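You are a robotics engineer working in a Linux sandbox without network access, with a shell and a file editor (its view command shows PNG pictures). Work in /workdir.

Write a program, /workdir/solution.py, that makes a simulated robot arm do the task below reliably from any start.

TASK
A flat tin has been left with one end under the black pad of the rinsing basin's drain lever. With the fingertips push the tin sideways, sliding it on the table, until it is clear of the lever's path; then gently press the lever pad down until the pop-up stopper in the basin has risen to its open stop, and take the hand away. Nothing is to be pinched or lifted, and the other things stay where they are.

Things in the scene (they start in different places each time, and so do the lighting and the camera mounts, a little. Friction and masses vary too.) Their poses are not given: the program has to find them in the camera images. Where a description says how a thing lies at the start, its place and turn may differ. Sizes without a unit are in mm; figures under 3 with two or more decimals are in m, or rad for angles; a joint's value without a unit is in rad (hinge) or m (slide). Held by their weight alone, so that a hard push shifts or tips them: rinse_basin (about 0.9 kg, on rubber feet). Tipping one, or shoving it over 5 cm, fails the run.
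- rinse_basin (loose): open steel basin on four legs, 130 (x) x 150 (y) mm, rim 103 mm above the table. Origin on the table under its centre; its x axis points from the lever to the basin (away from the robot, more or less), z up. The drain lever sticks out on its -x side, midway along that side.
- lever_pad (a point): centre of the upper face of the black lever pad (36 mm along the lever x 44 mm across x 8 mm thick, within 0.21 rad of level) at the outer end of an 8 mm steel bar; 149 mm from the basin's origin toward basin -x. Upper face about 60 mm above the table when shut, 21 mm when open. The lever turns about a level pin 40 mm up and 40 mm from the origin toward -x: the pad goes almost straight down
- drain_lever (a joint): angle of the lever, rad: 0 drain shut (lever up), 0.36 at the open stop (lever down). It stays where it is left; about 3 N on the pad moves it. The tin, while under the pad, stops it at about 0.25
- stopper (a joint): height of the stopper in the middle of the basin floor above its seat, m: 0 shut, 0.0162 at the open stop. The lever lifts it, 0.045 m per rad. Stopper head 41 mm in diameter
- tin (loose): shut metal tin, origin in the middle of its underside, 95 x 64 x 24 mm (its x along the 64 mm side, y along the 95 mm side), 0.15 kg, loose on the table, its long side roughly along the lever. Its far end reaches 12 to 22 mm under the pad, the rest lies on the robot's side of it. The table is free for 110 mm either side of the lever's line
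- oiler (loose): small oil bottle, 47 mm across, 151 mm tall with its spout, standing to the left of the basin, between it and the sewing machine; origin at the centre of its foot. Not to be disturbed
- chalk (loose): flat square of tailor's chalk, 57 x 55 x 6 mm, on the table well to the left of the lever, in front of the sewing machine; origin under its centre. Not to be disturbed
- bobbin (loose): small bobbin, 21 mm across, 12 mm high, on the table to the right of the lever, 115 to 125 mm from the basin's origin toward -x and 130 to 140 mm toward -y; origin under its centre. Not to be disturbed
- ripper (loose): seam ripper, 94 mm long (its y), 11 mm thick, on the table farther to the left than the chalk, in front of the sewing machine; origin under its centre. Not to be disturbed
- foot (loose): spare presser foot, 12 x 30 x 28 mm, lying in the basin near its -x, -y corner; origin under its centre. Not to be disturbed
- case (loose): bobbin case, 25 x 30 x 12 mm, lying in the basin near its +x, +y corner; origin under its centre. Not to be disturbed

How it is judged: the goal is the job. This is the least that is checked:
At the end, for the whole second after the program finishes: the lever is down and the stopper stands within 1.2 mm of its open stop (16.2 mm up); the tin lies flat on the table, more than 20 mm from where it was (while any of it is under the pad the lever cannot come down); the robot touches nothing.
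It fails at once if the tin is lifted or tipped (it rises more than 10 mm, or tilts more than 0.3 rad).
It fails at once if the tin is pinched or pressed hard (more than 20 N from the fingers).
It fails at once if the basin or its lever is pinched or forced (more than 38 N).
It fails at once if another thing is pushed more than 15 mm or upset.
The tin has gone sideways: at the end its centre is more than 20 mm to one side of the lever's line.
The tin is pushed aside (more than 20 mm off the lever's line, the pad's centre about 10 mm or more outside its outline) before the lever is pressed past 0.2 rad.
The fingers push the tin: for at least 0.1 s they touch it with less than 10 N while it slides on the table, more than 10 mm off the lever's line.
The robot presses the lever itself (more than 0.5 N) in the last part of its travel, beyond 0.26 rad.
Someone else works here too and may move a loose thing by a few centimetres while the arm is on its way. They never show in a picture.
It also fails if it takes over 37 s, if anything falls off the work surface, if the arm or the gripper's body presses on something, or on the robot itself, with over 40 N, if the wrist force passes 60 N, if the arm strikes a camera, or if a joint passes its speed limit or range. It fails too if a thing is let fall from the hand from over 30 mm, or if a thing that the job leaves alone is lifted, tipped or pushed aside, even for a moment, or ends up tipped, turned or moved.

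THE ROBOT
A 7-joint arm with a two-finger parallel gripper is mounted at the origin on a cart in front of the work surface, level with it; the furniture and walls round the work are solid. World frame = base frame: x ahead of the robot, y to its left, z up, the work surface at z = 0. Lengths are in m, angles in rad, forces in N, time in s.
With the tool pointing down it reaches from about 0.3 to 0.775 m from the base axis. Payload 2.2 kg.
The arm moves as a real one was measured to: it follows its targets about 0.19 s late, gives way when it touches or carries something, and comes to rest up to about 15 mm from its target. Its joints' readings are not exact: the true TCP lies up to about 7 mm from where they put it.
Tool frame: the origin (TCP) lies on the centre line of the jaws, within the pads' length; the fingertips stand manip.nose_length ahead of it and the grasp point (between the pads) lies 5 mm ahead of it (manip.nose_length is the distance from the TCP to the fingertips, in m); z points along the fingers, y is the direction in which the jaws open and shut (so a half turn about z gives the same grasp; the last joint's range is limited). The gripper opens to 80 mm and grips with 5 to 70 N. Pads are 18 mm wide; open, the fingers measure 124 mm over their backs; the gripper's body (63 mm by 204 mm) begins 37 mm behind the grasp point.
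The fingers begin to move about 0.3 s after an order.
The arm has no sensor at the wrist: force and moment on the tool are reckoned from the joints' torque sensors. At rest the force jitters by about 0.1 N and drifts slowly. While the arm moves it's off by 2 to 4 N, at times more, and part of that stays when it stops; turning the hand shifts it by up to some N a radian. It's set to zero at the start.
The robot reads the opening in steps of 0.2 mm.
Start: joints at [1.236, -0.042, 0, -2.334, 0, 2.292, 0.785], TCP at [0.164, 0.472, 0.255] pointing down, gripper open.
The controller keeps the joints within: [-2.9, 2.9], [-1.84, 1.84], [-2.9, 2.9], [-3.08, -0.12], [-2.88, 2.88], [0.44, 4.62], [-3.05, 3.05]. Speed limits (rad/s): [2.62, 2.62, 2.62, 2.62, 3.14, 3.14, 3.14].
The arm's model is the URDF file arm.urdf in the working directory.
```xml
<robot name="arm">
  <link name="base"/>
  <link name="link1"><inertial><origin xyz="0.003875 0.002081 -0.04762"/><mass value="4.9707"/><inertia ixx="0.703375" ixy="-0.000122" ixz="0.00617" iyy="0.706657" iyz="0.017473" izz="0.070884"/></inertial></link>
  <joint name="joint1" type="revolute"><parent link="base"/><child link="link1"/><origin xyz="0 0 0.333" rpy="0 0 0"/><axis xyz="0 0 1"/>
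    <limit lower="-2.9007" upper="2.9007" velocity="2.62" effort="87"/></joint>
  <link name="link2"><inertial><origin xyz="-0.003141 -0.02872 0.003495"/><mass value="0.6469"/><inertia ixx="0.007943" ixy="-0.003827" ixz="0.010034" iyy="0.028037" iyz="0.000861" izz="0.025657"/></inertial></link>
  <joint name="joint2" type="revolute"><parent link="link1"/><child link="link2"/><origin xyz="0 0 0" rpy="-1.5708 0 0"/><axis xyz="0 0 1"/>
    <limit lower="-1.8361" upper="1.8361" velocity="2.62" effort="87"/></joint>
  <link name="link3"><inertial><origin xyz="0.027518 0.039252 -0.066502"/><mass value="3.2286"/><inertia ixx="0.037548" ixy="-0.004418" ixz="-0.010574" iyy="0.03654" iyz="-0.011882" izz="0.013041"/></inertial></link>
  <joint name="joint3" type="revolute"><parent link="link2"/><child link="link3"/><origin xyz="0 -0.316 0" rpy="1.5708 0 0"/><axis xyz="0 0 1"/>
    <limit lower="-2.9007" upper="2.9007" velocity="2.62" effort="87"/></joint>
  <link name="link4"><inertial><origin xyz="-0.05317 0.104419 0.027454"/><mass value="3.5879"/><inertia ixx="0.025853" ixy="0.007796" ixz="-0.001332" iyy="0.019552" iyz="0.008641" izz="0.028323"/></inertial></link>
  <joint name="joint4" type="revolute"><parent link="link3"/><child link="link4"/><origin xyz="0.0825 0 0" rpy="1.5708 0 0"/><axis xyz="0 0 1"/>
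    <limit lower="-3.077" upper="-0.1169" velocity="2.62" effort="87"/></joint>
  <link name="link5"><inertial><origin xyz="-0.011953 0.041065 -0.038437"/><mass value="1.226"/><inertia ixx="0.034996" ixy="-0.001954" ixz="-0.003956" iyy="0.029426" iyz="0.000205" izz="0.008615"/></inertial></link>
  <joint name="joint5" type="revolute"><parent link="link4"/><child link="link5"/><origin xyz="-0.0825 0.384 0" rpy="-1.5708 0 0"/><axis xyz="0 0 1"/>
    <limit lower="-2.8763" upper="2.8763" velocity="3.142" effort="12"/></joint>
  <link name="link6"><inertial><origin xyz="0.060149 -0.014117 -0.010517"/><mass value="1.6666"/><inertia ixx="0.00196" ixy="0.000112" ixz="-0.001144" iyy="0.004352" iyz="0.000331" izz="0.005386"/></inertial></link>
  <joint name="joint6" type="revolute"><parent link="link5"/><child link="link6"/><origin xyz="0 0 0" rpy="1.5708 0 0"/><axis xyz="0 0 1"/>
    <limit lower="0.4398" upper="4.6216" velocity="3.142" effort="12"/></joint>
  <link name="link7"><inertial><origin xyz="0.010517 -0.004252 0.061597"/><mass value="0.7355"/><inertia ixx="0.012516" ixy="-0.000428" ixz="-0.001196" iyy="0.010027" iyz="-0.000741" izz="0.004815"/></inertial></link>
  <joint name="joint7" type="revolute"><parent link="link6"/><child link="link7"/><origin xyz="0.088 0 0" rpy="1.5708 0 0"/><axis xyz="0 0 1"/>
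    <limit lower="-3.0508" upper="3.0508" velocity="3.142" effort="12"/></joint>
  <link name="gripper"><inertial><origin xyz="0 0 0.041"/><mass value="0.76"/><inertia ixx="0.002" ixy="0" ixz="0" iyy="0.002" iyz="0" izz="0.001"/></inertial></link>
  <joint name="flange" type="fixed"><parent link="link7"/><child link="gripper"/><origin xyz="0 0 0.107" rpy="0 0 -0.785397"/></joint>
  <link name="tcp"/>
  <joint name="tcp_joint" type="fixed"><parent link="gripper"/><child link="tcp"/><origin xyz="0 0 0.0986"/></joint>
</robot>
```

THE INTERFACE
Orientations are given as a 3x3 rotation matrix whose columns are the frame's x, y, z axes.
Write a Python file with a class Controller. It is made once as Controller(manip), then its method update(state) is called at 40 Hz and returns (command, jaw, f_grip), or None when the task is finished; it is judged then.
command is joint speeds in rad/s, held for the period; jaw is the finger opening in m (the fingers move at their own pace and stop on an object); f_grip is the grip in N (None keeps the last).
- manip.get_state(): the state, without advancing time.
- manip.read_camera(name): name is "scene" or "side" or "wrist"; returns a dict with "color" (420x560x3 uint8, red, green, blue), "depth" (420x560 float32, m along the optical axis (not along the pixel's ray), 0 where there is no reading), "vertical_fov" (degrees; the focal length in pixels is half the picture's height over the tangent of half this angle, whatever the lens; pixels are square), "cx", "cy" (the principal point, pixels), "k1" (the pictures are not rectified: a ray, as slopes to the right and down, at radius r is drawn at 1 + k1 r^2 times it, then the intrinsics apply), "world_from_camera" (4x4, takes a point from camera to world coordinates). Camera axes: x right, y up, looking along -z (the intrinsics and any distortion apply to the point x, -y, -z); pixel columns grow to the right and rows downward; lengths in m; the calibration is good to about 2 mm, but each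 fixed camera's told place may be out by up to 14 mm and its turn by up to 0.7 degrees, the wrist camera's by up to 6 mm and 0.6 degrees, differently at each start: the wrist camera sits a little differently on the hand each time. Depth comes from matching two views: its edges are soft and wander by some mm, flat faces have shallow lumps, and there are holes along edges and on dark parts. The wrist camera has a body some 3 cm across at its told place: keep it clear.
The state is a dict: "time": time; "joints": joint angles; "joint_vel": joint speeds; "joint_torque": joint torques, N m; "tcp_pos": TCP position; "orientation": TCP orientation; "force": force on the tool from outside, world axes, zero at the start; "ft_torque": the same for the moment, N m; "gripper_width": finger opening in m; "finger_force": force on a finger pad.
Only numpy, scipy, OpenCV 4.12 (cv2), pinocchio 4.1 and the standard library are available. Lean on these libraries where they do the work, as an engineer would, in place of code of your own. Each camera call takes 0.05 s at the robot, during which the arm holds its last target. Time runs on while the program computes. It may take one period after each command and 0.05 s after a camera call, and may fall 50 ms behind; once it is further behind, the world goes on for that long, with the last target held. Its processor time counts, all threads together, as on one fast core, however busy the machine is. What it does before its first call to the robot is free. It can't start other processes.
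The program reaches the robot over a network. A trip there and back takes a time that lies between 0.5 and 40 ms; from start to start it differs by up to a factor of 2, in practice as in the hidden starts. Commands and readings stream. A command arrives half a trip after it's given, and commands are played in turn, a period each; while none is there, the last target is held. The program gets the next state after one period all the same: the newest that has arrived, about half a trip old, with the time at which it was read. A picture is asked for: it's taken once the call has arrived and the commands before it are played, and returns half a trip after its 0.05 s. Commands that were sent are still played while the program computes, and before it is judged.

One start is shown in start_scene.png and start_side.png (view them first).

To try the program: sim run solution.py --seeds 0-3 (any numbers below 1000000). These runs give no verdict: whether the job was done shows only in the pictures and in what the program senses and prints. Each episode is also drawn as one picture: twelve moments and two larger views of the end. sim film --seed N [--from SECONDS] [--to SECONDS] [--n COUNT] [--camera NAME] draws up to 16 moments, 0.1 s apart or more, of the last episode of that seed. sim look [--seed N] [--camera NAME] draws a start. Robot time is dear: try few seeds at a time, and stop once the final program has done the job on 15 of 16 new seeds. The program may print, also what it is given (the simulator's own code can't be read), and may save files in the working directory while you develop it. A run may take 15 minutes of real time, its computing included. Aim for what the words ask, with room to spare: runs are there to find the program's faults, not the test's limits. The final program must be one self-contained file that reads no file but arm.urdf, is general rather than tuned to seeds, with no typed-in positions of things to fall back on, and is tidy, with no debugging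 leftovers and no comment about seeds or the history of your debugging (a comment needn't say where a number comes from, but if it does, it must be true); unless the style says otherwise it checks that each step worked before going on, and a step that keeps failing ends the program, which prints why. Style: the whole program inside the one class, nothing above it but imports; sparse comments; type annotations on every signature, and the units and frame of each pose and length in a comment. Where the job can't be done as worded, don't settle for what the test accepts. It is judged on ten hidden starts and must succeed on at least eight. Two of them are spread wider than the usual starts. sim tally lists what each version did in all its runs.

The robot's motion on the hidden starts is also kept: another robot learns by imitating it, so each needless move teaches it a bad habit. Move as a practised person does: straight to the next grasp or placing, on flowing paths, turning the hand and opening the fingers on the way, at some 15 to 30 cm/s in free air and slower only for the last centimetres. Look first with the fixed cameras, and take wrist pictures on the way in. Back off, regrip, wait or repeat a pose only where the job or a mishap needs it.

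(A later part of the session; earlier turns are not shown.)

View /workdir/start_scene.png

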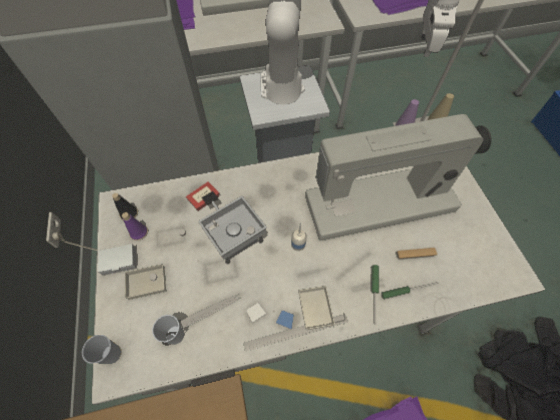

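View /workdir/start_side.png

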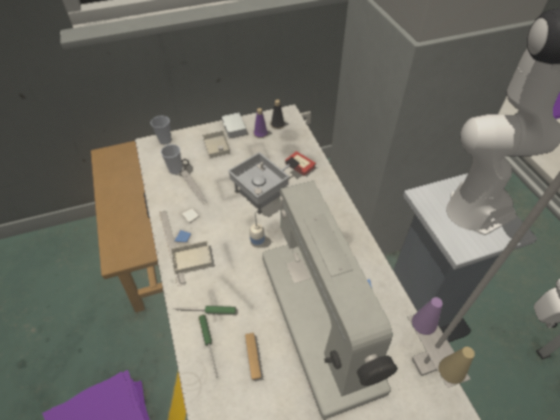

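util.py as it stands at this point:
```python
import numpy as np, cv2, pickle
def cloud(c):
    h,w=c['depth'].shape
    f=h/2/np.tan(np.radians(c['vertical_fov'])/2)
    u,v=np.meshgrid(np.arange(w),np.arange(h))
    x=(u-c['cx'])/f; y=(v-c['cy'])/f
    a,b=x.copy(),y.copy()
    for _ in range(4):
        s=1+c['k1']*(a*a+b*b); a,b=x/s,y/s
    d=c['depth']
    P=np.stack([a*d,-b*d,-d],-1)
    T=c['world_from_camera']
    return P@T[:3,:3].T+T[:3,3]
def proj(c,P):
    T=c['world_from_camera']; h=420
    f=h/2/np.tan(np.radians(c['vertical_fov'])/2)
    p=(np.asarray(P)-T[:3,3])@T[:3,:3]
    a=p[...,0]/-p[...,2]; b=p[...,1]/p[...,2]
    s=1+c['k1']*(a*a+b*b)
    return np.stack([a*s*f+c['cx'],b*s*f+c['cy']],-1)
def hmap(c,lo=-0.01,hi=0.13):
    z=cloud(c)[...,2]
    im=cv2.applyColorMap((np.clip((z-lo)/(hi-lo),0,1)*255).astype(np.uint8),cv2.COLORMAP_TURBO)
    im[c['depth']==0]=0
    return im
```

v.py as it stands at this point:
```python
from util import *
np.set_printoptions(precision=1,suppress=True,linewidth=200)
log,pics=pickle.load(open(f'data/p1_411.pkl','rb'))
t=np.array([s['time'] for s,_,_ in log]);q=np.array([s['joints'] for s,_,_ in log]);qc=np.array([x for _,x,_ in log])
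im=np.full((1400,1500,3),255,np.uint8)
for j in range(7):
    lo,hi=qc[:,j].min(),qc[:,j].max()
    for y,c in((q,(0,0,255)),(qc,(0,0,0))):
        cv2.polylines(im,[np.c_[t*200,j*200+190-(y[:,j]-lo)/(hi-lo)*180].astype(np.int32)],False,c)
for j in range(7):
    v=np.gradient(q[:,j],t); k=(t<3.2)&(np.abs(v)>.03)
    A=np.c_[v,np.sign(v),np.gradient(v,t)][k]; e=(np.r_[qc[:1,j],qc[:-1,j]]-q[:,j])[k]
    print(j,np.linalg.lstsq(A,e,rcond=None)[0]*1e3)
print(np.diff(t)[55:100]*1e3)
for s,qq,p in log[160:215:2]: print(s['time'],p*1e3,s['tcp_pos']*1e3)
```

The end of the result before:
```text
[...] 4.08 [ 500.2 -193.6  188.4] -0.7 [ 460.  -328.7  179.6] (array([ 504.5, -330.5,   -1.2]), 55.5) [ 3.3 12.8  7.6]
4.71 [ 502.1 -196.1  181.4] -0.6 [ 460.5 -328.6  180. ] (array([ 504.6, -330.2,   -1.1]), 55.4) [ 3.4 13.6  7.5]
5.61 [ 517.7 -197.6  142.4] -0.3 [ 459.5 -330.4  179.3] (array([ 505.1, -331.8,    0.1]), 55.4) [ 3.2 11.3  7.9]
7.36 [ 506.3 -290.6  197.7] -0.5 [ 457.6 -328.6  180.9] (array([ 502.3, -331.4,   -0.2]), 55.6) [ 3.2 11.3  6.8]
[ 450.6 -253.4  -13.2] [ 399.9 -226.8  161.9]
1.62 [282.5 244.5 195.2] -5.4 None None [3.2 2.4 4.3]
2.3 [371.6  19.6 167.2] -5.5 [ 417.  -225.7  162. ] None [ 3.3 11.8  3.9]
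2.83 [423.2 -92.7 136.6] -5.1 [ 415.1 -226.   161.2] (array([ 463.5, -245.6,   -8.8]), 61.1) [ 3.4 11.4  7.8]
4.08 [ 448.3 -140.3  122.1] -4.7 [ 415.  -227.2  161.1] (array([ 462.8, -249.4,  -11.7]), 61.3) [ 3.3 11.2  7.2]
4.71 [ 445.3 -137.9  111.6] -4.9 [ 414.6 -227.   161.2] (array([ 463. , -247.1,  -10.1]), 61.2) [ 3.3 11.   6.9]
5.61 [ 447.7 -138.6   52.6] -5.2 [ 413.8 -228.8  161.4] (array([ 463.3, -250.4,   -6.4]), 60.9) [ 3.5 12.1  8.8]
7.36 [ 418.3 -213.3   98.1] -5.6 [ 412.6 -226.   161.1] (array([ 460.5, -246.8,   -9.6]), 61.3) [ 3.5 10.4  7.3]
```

```bash
cd /workdir; cat > v.py <<'E'
from util import *
np.set_printoptions(precision=2,suppress=True,linewidth=200)
def dm(c):
    im=cv2.applyColorMap((np.clip((c['depth']-0.08)/0.06,0,1)*255).astype(np.uint8),cv2.COLORMAP_TURBO); im[c['depth']==0]=0; return im
def up(im): return cv2.resize(im,None,fx=3,fy=3,interpolation=0)
rows=[]
for s in (0,2,4):
    c=pickle.load(open(f'data/s{s}.pkl','rb'))['wrist']; col=np.clip(c['color'][...,::-1]*1.8,0,255).astype(np.uint8)
    rows.append(np.hstack([up(x[310:,a:a+150]) for a in(0,340) for x in(col,dm(c))]))
r=[]
for nm in('442','411'):
    log,pics=pickle.load(open(f'data/p1_{nm}.pkl','rb')); c=pics[4][1];col=np.clip(c['color'][...,::-1]*1.3,0,255).astype(np.uint8)
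    r+=[up(x[310:,160:310]) for x in(col,dm(c))]
rows.append(np.hstack(r))
cv2.imwrite('pics/a.png',np.vstack(rows))
for nm in('442','411'):
    log,pics=pickle.load(open(f'data/p1_{nm}.pkl','rb')); n,c,s0,s1=pics[4]
    Q=((cloud(c)-s1['tcp_pos'])@s1['orientation'])*1e3
    u=232 if nm=='442' else 212
    for v in list(range(326,346))+list(range(346,420,6)): print(v,c['color'][v,u],(c['depth'][v,u]*1e3).round(1),Q[v,u])
    z=cloud(c)[...,2]; print(np.histogram(z[c['depth']>0]*1e3,np.arange(-10,32,1))[0])
E
python3 v.py
```

View /workdir/pics/a.png

```text
326 [138 138 131] 291.8 [-110.69  -22.07  162.93]
327 [136 136 129] 292.8 [-112.03  -22.19  163.44]
328 [136 136 130] 290.8 [-111.49  -21.96  161.55]
329 [135 136 130] 291.4 [-112.55  -22.02  161.71]
330 [135 135 129] 290.7 [-112.87  -21.95  160.92]
331 [133 133 127] 289.6 [-112.84  -21.81  159.7 ]
332 [134 133 128] 289.7 [-113.67  -21.84  159.58]
333 [131 131 126] 289.7 [-114.35  -21.83  159.25]
334 [124 124 119] 279.2 [-108.14  -20.57  150.35]
335 [104 102  99] 233.6 [-78.69 -15.09 112.73]
336 [66 68 64] 167.8 [-35.55  -7.17  58.58]
337 [42 42 41] 125.9 [-8.   -2.12 24.11]
338 [33 35 35] 110.8 [ 1.78 -0.31 11.66]
339 [35 36 37] 106.0 [4.71 0.27 7.65]
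340 [34 36 38] 104.1 [5.72 0.49 6.02]
341 [38 37 40] 104.4 [5.27 0.46 6.15]
342 [41 39 40] 104.1 [5.19 0.49 5.84]
343 [39 39 41] 102.9 [5.8  0.64 4.7 ]
344 [35 35 37] 102.7 [5.63 0.65 4.51]
345 [36 35 40] 101.7 [6.1  0.78 3.55]
346 [35 36 38] 101.5 [6.01 0.81 3.27]
352 [33 33 35] 99.3 [6.03 1.07 0.94]
358 [39 40 41] 98.2 [ 5.34  1.19 -0.49]
364 [40 40 42] 95.0 [ 6.21  1.57 -3.57]
370 [39 38 39] 93.7 [ 5.74  1.72 -5.11]
376 [45 45 46] 92.7 [ 5.06  1.83 -6.38]
382 [47 47 47] 92.5 [ 3.86  1.86 -7.09]
388 [45 45 45] 93.1 [ 1.96  1.77 -7.12]
394 [45 47 47] 95.5 [-1.4   1.48 -5.79]
400 [24 26 24] 97.3 [-4.3   1.26 -4.99]
406 [38 38 37] 95.7 [-4.43  1.44 -6.74]
412 [45 46 45] 96.2 [-6.29  1.38 -6.91]
418 [26 24 26] 0.0 [ 75.93  13.03 -78.92]
[    0     0     0     0     0     0     0     0     0     8   577  9671 44774 58394 20073  2047   520   437   407   381   325   304   304   292   307   277   296   274   283   283   283   276   269
   287   333   811  3318  4331  1644   353   243]
326 [189 185 174] 226.8 [-69.12 -26.25 109.03]
327 [188 185 173] 227.8 [-70.3  -26.42 109.62]
328 [189 185 174] 226.9 [-70.29 -26.26 108.66]
329 [188 184 172] 226.2 [-70.38 -26.14 107.85]
330 [184 180 169] 220.9 [-67.54 -25.24 103.32]
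331 [165 162 152] 0.0 [ 75.94  13.02 -78.92]
332 [125 122 113] 0.0 [ 75.94  13.02 -78.92]
333 [77 76 73] 0.0 [ 75.94  13.02 -78.92]
334 [63 62 61] 112.8 [ 1.53 -6.52 13.75]
335 [65 63 62] 106.6 [ 5.37 -5.45  8.54]
336 [63 62 61] 106.6 [ 5.08 -5.45  8.45]
337 [64 62 62] 106.5 [ 4.9  -5.43  8.25]
338 [64 63 62] 104.7 [ 5.83 -5.12  6.7 ]
339 [64 65 62] 105.4 [ 5.13 -5.24  7.14]
340 [63 64 63] 104.3 [ 5.62 -5.04  6.12]
341 [62 62 63] 103.7 [ 5.75 -4.95  5.56]
342 [57 55 55] 103.3 [ 5.78 -4.87  5.11]
343 [50 51 50] 102.2 [ 6.28 -4.68  4.12]
344 [40 40 40] 102.7 [ 5.65 -4.78  4.47]
345 [36 35 35] 103.7 [ 4.74 -4.95  5.15]
346 [35 35 36] 104.2 [ 4.08 -5.05  5.52]
352 [64 62 61] 100.2 [ 5.37 -4.35  1.68]
358 [67 66 65] 97.9 [ 5.55 -3.95 -0.74]
364 [65 64 63] 95.5 [ 5.82 -3.55 -3.16]
370 [58 57 57] 93.4 [ 5.98 -3.19 -5.38]
376 [46 47 45] 94.8 [ 3.51 -3.44 -4.81]
382 [49 48 48] 94.6 [ 2.2  -3.42 -5.45]
388 [45 44 43] 96.1 [-0.44 -3.69 -4.81]
394 [23 23 21] 99.2 [-4.38 -4.24 -2.99]
400 [27 27 26] 97.5 [-4.48 -3.95 -4.84]
406 [41 40 40] 97.6 [-6.01 -3.97 -5.34]
412 [41 41 41] 98.4 [-8.15 -4.12 -5.31]
418 [44 42 45] 99.3 [-10.47  -4.29  -5.16]
[    7    12    15    11     9    29    43   778 13210 59940 65319 15978  1694   923   721   660   620   621   531   556   542   566   547   582   595   643   557   422   419   391   427   461  1288
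  6939  9789  2543   354   272   262   279   277]
```

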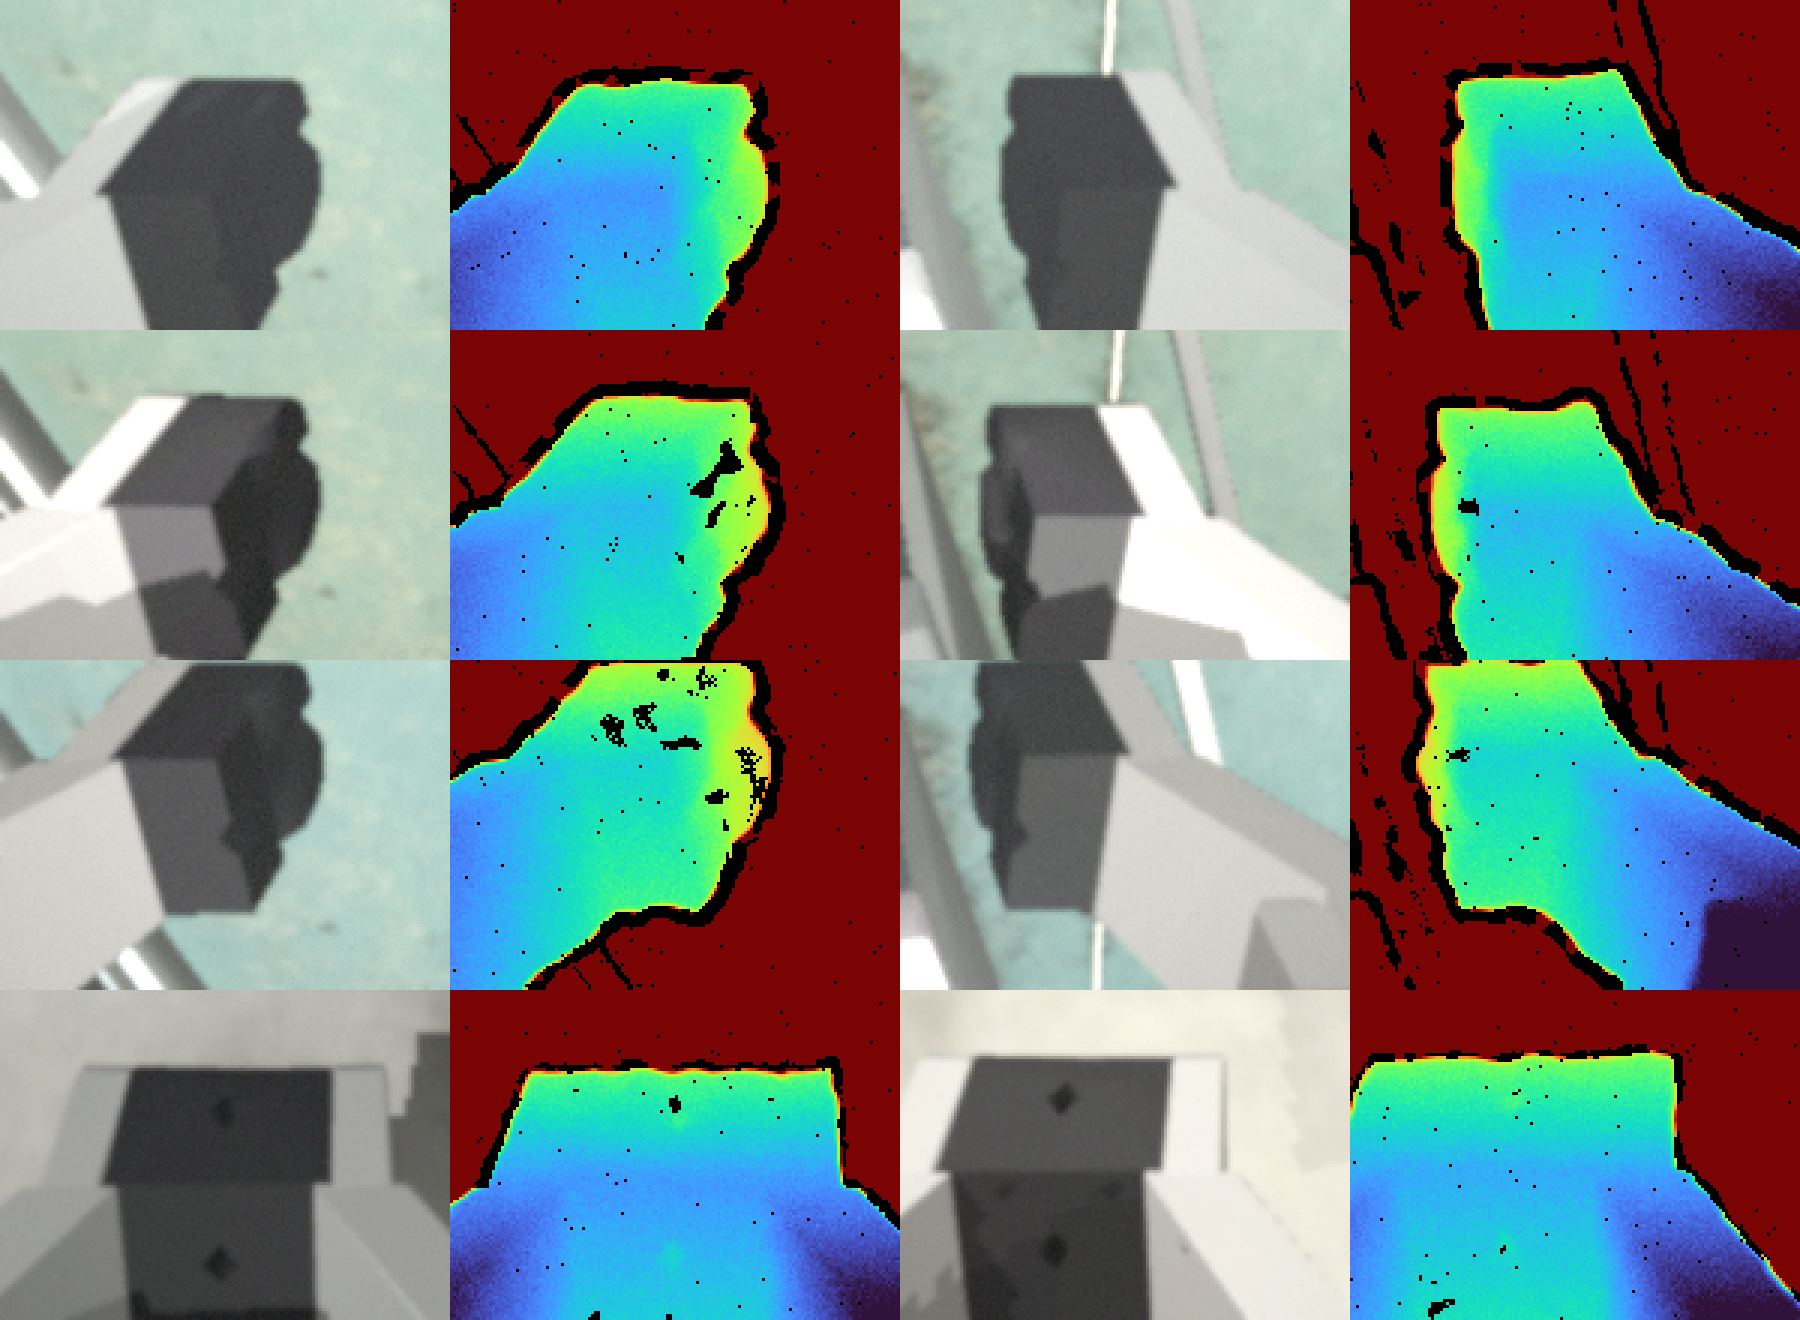

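```bash
cd /workdir; cat > ik3.py <<'E'
import numpy as np, pinocchio as pin, solution, time,sys
np.set_printoptions(precision=2,suppress=True,linewidth=200)
class M: nose_length=.0136
c=solution.Controller(M()); m,d,f=c.model,c.data,c.tip_frame
def att(h,t): return pin.rpy.rpyToMatrix(np.pi,-t,h)
def ik(p,R,q0,wq=.008,n=8):
    q=q0.copy(); W=wq**2*np.array([1,1,2,1,.5,.5,.3])
    for i in range(n):
        J=pin.computeFrameJacobian(m,d,q,f,pin.LOCAL_WORLD_ALIGNED); M=pin.updateFramePlacement(m,d,f)
        e=np.r_[p-M.translation,0.15*pin.log3(R@M.rotation.T)]; J[3:]*=.15
        dq=np.linalg.solve(J.T@J+np.diag(W),J.T@e+W*(q0-q)); q=np.clip(q+dq/max(1,np.abs(dq).max()/.5),m.lowerPositionLimit+.1,m.upperPositionLimit-.1)
    return q,np.linalg.norm(e[3:])/.15
home=np.array([1.236,-.042,0,-2.334,0,2.292,.785])
rng=np.random.default_rng(0); out=[]
tilt=float(sys.argv[1])
for k in range(60):
    yaw=rng.uniform(-.7,.65); b=np.array([rng.uniform(.57,.7),rng.uniform(-.42,-.19)]); ax=c._axes(yaw); tin=b-.197*ax[:,0]
    if tin[0]<.37: continue
    s=rng.choice([1,-1]); R=att(yaw,tilt)
    keys=[np.r_[tin+ax@[a,l*s],z] for a,l,z in((0,.08,.11),(0,.08,.015),(0,.03,.015),(0,-.02,.015),(0.05,0,.08),(0.05,0,.024))]
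    az=np.arctan2(tin[1],tin[0]); best=None; t=time.time()
    for q5,q6 in((0,3.5),(1.2,2.7),(-1.2,2.7),(1.2,3.6),(-1.2,3.6)):
        q=np.array([az,.6,0,-2.3,q5,q6,.785+az-yaw-q5]); q,_=ik(keys[2],R,q,n=12)
        qs=[];es=[]
        for p in keys:
            q,e=ik(p,R,q); qs.append(q); es.append(e)
        qs=np.array(qs); trav=np.linalg.norm(np.diff(qs,axis=0),axis=1).sum()
        cost=trav+20*max(es)+3*max(0,np.abs(qs[:,2]).max()-.3)+.2*np.linalg.norm(qs[0]-home)
        mid=max(np.linalg.norm(pin.log3(c._fk((a+b_)/2).rotation@R.T)) for a,b_ in zip(qs,qs[1:]))
        el=[]
        for q in qs: pin.forwardKinematics(m,d,q); e=d.oMi[4].translation; el.append(np.hypot(max(e[0]-.105,0),max(e[1]+.355,0)))
        if best is None or cost<best[0]: best=(cost,np.degrees(yaw-az),s,trav,np.degrees(max(es)),np.degrees(mid),min(el),*qs[1],*qs[3,[2,4,5]])
    out.append(best)
out=np.array(out); print(out[np.argsort(out[:,1])],time.time()-t)
E
python3 ik3.py .37; python3 ik3.py .61 | tail -32
```

```text
[[  3.07 -31.99  -1.   ...   0.07  -1.46   2.93]
 [  2.25 -19.32  -1.   ...  -0.27   0.2    3.36]
 [  2.36 -18.33  -1.   ...  -0.22   0.27   3.39]
 ...
 [  1.95  75.77  -1.   ...   0.16   0.45   2.55]
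 [  1.87  77.3   -1.   ...   0.17   0.51   2.61]
 [  1.86  80.8    1.   ...   0.15   0.4    2.44]] 0.008440256118774414
[[  2.54 -31.99  -1.   ...   0.15   1.1    3.76]
 [  1.99 -19.32  -1.   ...  -0.02   0.56   3.76]
 [  1.99 -18.33  -1.   ...  -0.     0.52   3.8 ]
 ...
 [  1.99  75.77  -1.   ...  -0.03   0.97   2.35]
 [  1.91  77.3   -1.   ...  -0.03   1.01   2.38]
 [  1.94  80.8    1.   ...  -0.04   0.87   2.25]] 0.010637998580932617
```

```bash
cd /workdir; sed -i 's/linewidth=200/linewidth=200,threshold=99999/' ik3.py; python3 ik3.py .37; python3 ik3.py .61 | awk 'NR%2'
```

```text
[[  3.07 -31.99  -1.     2.41   0.45   0.56   0.29  -0.39   0.49  -0.01  -2.33  -1.79   3.04   2.85   0.07  -1.46   2.93]
 [  2.25 -19.32  -1.     1.56   0.55   1.51   0.33  -0.12   0.52  -0.21  -2.58  -0.03   3.45   1.08  -0.27   0.2    3.36]
 [  2.36 -18.33  -1.     1.66   0.61   1.6    0.31  -0.23   0.51  -0.18  -2.62   0.     3.48   1.02  -0.22   0.27   3.39]
 [  1.63 -14.5   -1.     1.24   0.12   0.6    0.29  -0.35   0.58  -0.1   -2.4    0.01   3.34   0.94  -0.21   0.14   3.27]
 [  1.57 -11.56  -1.     1.14   0.11   0.28   0.24  -0.56   0.64  -0.05  -2.25   0.05   3.25   0.84  -0.18   0.08   3.21]
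 [  2.2  -11.14   1.     1.32   0.57   0.29   0.31   0.17   0.59  -0.34  -2.42  -0.18   3.32   1.41  -0.31  -0.37   3.41]
 [  1.84 -10.97  -1.     1.42   0.14   0.66   0.28  -0.43   0.53  -0.04  -2.54   0.01   3.44   0.83  -0.1    0.29   3.39]
 [  1.92 -10.28  -1.     1.46   0.18   0.61   0.25  -0.57   0.52  -0.02  -2.57   0.01   3.46   0.81  -0.06   0.31   3.42]
 [  1.84  -7.39   1.     1.29   0.45   0.34   0.29   0.04   0.59  -0.28  -2.39  -0.15   3.31   1.3   -0.22  -0.35   3.38]
 [  1.9   -4.73  -1.     1.34   0.33   0.33   0.21  -0.78   0.56   0.09  -2.46   0.07   3.38   0.62   0.01   0.33   3.38]
 [  2.12  -2.61  -1.     1.45   0.7    0.16   0.25  -0.61   0.53   0.15  -2.55   0.06   3.44   0.57   0.12   0.36   3.46]
 [  2.06  -2.    -1.     1.41   0.59   0.22   0.22  -0.72   0.54   0.16  -2.51   0.08   3.41   0.54   0.11   0.37   3.43]
 [  2.15   3.8    1.     1.52   0.87   0.34   0.28  -0.05   0.5   -0.1   -2.62   0.03   3.49   0.91  -0.09  -0.3    3.5 ]
 [  3.56   5.6   -1.     1.65   4.12   1.82   0.23  -0.61   0.51  -0.12  -2.61  -0.59   3.51   0.96  -0.11  -0.21   3.56]
 [  3.72   6.47  -1.     2.97   0.64   0.99   0.32  -0.13   0.47  -0.28  -2.4    2.04   2.96  -1.32  -0.25   2.38   3.05]
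 [  1.99   6.99  -1.     1.3    0.47   0.33   0.23  -0.73   0.59   0.27  -2.4    0.15   3.32   0.28   0.22   0.36   3.39]
 [  1.76  12.19  -1.     1.15   0.2    0.27   0.16  -1.02   0.65   0.27  -2.23   0.13   3.21   0.21   0.2    0.23   3.29]
 [  3.48  12.4   -1.     1.61   0.63   0.81   0.16  -1.22   0.58   0.6   -2.56   0.54   3.43  -0.24   0.66   0.65   3.58]
 [  3.2   14.56  -1.     1.52   0.54   0.27   0.18  -1.06   0.58   0.56  -2.51   0.52   3.38  -0.25   0.61   0.62   3.53]
 [  2.52  17.91  -1.     1.26   0.41   0.37   0.17  -1.01   0.62   0.39  -2.36   0.16   3.25   0.04   0.37   0.29   3.38]
 [  1.74  18.09   1.     1.26   0.14   0.77   0.2   -0.54   0.57   0.18  -2.43   0.03   3.35   0.51   0.27  -0.09   3.27]
 [  2.8   18.76   1.     2.05   0.68   2.     0.2   -0.5    0.47   0.08  -2.74  -0.12   3.58   0.67   0.08  -0.46   3.49]
 [  2.32  21.46  -1.     1.18   0.23   0.27   0.14  -1.13   0.65   0.38  -2.27   0.13   3.19   0.01   0.35   0.22   3.32]
 [  2.1   22.29  -1.     1.14   0.14   0.24   0.13  -1.19   0.67   0.36  -2.2    0.14   3.14   0.     0.33   0.2    3.28]
 [  3.08  26.24  -1.     1.3    0.42   0.63   0.15  -1.15   0.62   0.47  -2.39   0.15   3.23  -0.12   0.49   0.24   3.39]
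 [  3.25  27.71  -1.     2.6    0.39   0.53   0.27  -0.45   0.52  -0.05  -2.27   1.46   2.93  -1.16   0.01   1.88   3.02]
 [  1.78  28.96   1.     1.11   0.06   0.23   0.15  -0.85   0.65   0.3   -2.25   0.16   3.2    0.14   0.32   0.16   3.07]
 [  2.95  30.09  -1.     1.26   0.29   0.5    0.15  -1.14   0.63   0.48  -2.34   0.13   3.18  -0.17   0.5    0.2    3.35]
 [  1.9   30.89  -1.     1.12   0.09   0.34   0.14  -1.08   0.73   0.33  -2.04   0.26   3.01  -0.23   0.37   0.3    3.17]
 [  2.94  31.01  -1.     2.31   0.32   0.66   0.24  -0.59   0.57  -0.03  -2.2    1.28   2.91  -1.05   0.05   1.66   3.02]
 [  2.87  33.79   1.     2.21   0.41   0.49   0.22  -0.53   0.51   0.04  -2.29   1.64   3.04  -1.18  -0.05   1.32   2.92]
 [  3.09  34.68   1.     2.43   0.42   0.62   0.28  -0.27   0.47   0.01  -2.36   1.83   3.02  -1.37  -0.07   1.47   2.92]
 [  2.77  39.13  -1.     2.15   0.25   0.55   0.23  -0.64   0.56  -0.03  -2.2    1.2    2.86  -1.11   0.05   1.58   2.97]
 [  2.79  42.54   1.     2.14   0.32   0.54   0.23  -0.52   0.47   0.05  -2.37   1.62   2.98  -1.34  -0.03   1.27   2.87]
 [  2.61  42.92  -1.     2.     0.21   0.53   0.21  -0.71   0.58  -0.03  -2.16   1.13   2.83  -1.1    0.05   1.48   2.94]
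 [  2.16  43.62   1.     1.59   0.21   0.44   0.23  -0.54   0.57   0.1   -2.21   1.19   2.98  -0.99   0.01   0.93   2.83]
 [  1.83  44.39  -1.     1.22   0.09   0.43   0.16  -0.95   0.8    0.23  -1.83   0.41   2.8   -0.54   0.31   0.55   2.99]
 [  2.6   45.81   1.     1.97   0.27   0.52   0.22  -0.56   0.48   0.06  -2.35   1.51   2.96  -1.31  -0.03   1.17   2.84]
 [  2.25  46.12  -1.     1.65   0.14   0.51   0.19  -0.78   0.67  -0.05  -2.01   0.97   2.76  -0.98   0.02   1.24   2.9 ]
 [  2.75  46.28   1.     2.12   0.29   0.57   0.27  -0.37   0.45   0.06  -2.4    1.62   2.96  -1.42  -0.03   1.26   2.85]
 [  2.22  46.38  -1.     1.65   0.14   0.51   0.23  -0.62   0.67  -0.05  -2.     0.96   2.75  -0.98   0.02   1.24   2.89]
 [  2.83  50.77   1.     1.86   0.74   0.61   0.15  -1.09   0.6    0.27  -2.3   -2.16   3.36   1.81   0.08  -2.42   3.58]
 [  2.15  52.85  -1.     1.58   0.12   0.43   0.24  -0.56   0.67  -0.06  -1.99   0.92   2.7   -1.05   0.01   1.19   2.84]
 [  2.87  53.5    1.     2.2    0.26   0.7    0.23  -0.54   0.38   0.06  -2.51   1.67   2.91  -1.61  -0.02   1.28   2.83]
 [  2.09  56.27   1.     1.48   0.13   0.4    0.17  -0.78   0.54   0.07  -2.24   1.12   2.87  -1.17  -0.     0.86   2.73]
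 [  1.94  57.93   1.     1.28   0.09   0.29   0.18  -0.86   0.58   0.33  -2.24   0.75   2.95  -0.95   0.23   0.52   2.78]
 [  2.39  58.3    1.     1.78   0.18   0.52   0.24  -0.52   0.45   0.05  -2.4    1.36   2.87  -1.43  -0.03   1.05   2.76]
 [  1.82  58.34  -1.     1.22   0.06   0.26   0.14  -0.96   0.91   0.17  -1.57   0.39   2.58  -0.7    0.23   0.54   2.79]
 [  1.79  62.04   1.     1.2    0.05   0.21   0.13  -1.01   0.64   0.26  -2.12   0.64   2.85  -0.92   0.2    0.45   2.67]
 [  1.76  62.36   1.     1.19   0.05   0.2    0.16  -0.91   0.65   0.25  -2.09   0.62   2.84  -0.9    0.19   0.44   2.65]
 [  1.85  66.45  -1.     1.24   0.07   0.18   0.14  -0.96   0.98   0.16  -1.42   0.37   2.46  -0.79   0.19   0.51   2.68]
 [  1.81  67.46   1.     1.22   0.05   0.23   0.17  -0.89   0.61   0.25  -2.14   0.67   2.81  -1.04   0.18   0.47   2.63]
 [  2.01  69.65  -1.     1.41   0.08   0.3    0.18  -0.89   0.66   0.19  -2.02   0.59   2.69  -1.09   0.26   0.86   2.84]
 [  2.    70.53  -1.     1.39   0.07   0.29   0.16  -0.94   0.67   0.18  -2.01   0.58   2.68  -1.09   0.25   0.84   2.83]
 [  1.84  71.2   -1.     1.22   0.06   0.17   0.14  -0.98   0.91   0.16  -1.55   0.4    2.48  -0.9    0.2    0.55   2.69]
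 [  1.99  73.13   1.     1.35   0.07   0.37   0.15  -1.03   0.5    0.25  -2.33   0.84   2.82  -1.3    0.18   0.59   2.68]
 [  2.2   73.9    1.     1.54   0.12   0.59   0.19  -0.89   0.42   0.24  -2.47   1.04   2.85  -1.5    0.17   0.73   2.73]
 [  1.95  75.77  -1.     1.31   0.1    0.17   0.16  -0.87   1.1    0.14  -1.17   0.32   2.29  -0.87   0.16   0.45   2.55]
 [  1.87  77.3   -1.     1.22   0.07   0.15   0.11  -1.05   0.96   0.15  -1.43   0.37   2.39  -0.96   0.17   0.51   2.61]
 [  1.86  80.8    1.     1.23   0.06   0.16   0.12  -1.04   0.66   0.18  -2.     0.55   2.63  -1.18   0.15   0.4    2.44]] 0.008282661437988281
[[  2.54 -31.99  -1.     2.02   0.21   0.97   0.36  -0.15   0.66   0.12  -2.54   0.67   3.84   0.75   0.15   1.1    3.76]
 [  1.99 -18.33  -1.     1.54   0.08   0.51   0.31  -0.29   0.64  -0.06  -2.65   0.18   3.89   0.89  -0.     0.52   3.8 ]
 [  1.74 -11.56  -1.     1.28   0.09   0.26   0.25  -0.54   0.72  -0.06  -2.31   0.07   3.64   0.84  -0.08   0.39   3.58]
 [  1.86 -10.97  -1.     1.4    0.09   0.19   0.28  -0.41   0.65  -0.06  -2.58   0.01   3.84   0.85  -0.     0.34   3.79]
 [  1.97  -7.39   1.     1.47   0.3    0.67   0.3   -0.09   0.69   0.    -2.41   0.46   3.71   0.75  -0.03   0.12   3.77]
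 [  1.89  -2.61  -1.     1.41   0.12   0.25   0.29  -0.27   0.67  -0.26  -2.57  -0.33   3.87   1.01  -0.2   -0.02   3.85]
 [  1.91   3.8    1.     1.47   0.14   0.35   0.31   0.01   0.65  -0.14  -2.66   0.05   3.9    0.94  -0.21  -0.27   3.93]
 [  2.17   6.47  -1.     1.62   0.16   0.39   0.24  -0.5    0.66  -0.25  -2.67  -0.5    3.97   0.87  -0.16  -0.16   4.02]
 [  2.4   12.19  -1.     1.59   0.66   0.9    0.13  -1.05   0.74   0.14  -2.25  -0.57   3.57   0.79   0.12  -0.2    3.67]
 [  2.28  14.56  -1.     1.68   0.25   0.7    0.23  -0.53   0.69  -0.24  -2.49  -0.74   3.86   0.96  -0.19  -0.38   3.94]
 [  2.    18.09   1.     1.5    0.13   0.56   0.2   -0.5    0.67   0.07  -2.47  -0.22   3.74   0.71   0.07  -0.56   3.65]
 [  2.62  21.46  -1.     1.89   0.2    0.57   0.24  -0.56   0.61  -0.13  -2.1    1.99   2.8   -1.56  -0.1    2.34   2.86]
 [  2.56  26.24  -1.     1.84   0.17   0.59   0.25  -0.49   0.55  -0.11  -2.22   1.98   2.75  -1.68  -0.07   2.34   2.79]
 [  2.49  28.96   1.     1.78   0.18   0.48   0.23  -0.47   0.64  -0.02  -2.04   2.11   2.91  -1.6   -0.07   1.77   2.83]
 [  2.47  30.89  -1.     1.79   0.17   0.32   0.21  -0.68   0.7   -0.05  -1.94   1.63   2.77  -1.36  -0.     1.97   2.85]
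 [  2.51  33.79   1.     1.75   0.13   0.65   0.21  -0.57   0.49  -0.02  -2.3    2.26   2.81  -1.86  -0.07   1.91   2.76]
 [  2.44  39.13  -1.     1.75   0.13   0.39   0.22  -0.68   0.57  -0.06  -2.19   1.7    2.68  -1.62  -0.01   2.04   2.73]
 [  2.39  42.92  -1.     1.7    0.11   0.32   0.2   -0.76   0.59  -0.04  -2.15   1.6    2.66  -1.59   0.01   1.93   2.72]
 [  2.15  44.39  -1.     1.51   0.1    0.23   0.2   -0.73   0.79  -0.02  -1.79   1.29   2.65  -1.26   0.04   1.58   2.75]
 [  2.26  46.12  -1.     1.59   0.1    0.24   0.17  -0.85   0.67  -0.03  -2.     1.43   2.64  -1.45   0.03   1.73   2.72]
 [  2.24  46.38  -1.     1.58   0.1    0.23   0.21  -0.69   0.67  -0.03  -1.99   1.42   2.64  -1.45   0.03   1.73   2.72]
 [  2.14  52.85  -1.     1.5    0.08   0.19   0.22  -0.64   0.68  -0.02  -1.98   1.32   2.59  -1.46   0.02   1.6    2.67]
 [  2.13  56.27   1.     1.44   0.08   0.25   0.16  -0.82   0.54   0.04  -2.22   1.58   2.68  -1.66  -0.01   1.31   2.59]
 [  2.23  58.3    1.     1.55   0.08   0.34   0.22  -0.61   0.45   0.03  -2.4    1.7    2.65  -1.83  -0.02   1.41   2.59]
 [  1.96  62.04   1.     1.3    0.05   0.19   0.16  -0.82   0.63   0.03  -2.06   1.34   2.61  -1.52  -0.02   1.11   2.49]
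 [  1.93  66.45  -1.     1.27   0.06   0.13   0.15  -0.85   0.99  -0.04  -1.41   0.93   2.34  -1.19  -0.01   1.11   2.49]
 [  1.98  69.65  -1.     1.34   0.06   0.15   0.2   -0.75   0.68  -0.03  -1.97   1.12   2.45  -1.53  -0.     1.32   2.53]
 [  1.9   71.2   -1.     1.24   0.06   0.12   0.15  -0.87   0.92  -0.04  -1.51   0.93   2.32  -1.29  -0.01   1.11   2.46]
 [  2.11  73.9    1.     1.43   0.06   0.32   0.19  -0.75   0.44   0.    -2.42   1.37   2.54  -1.85  -0.02   1.17   2.46]
 [  1.91  77.3   -1.     1.23   0.06   0.11   0.12  -0.96   0.99  -0.04  -1.39   0.86   2.23  -1.29  -0.03   1.01   2.38]
```

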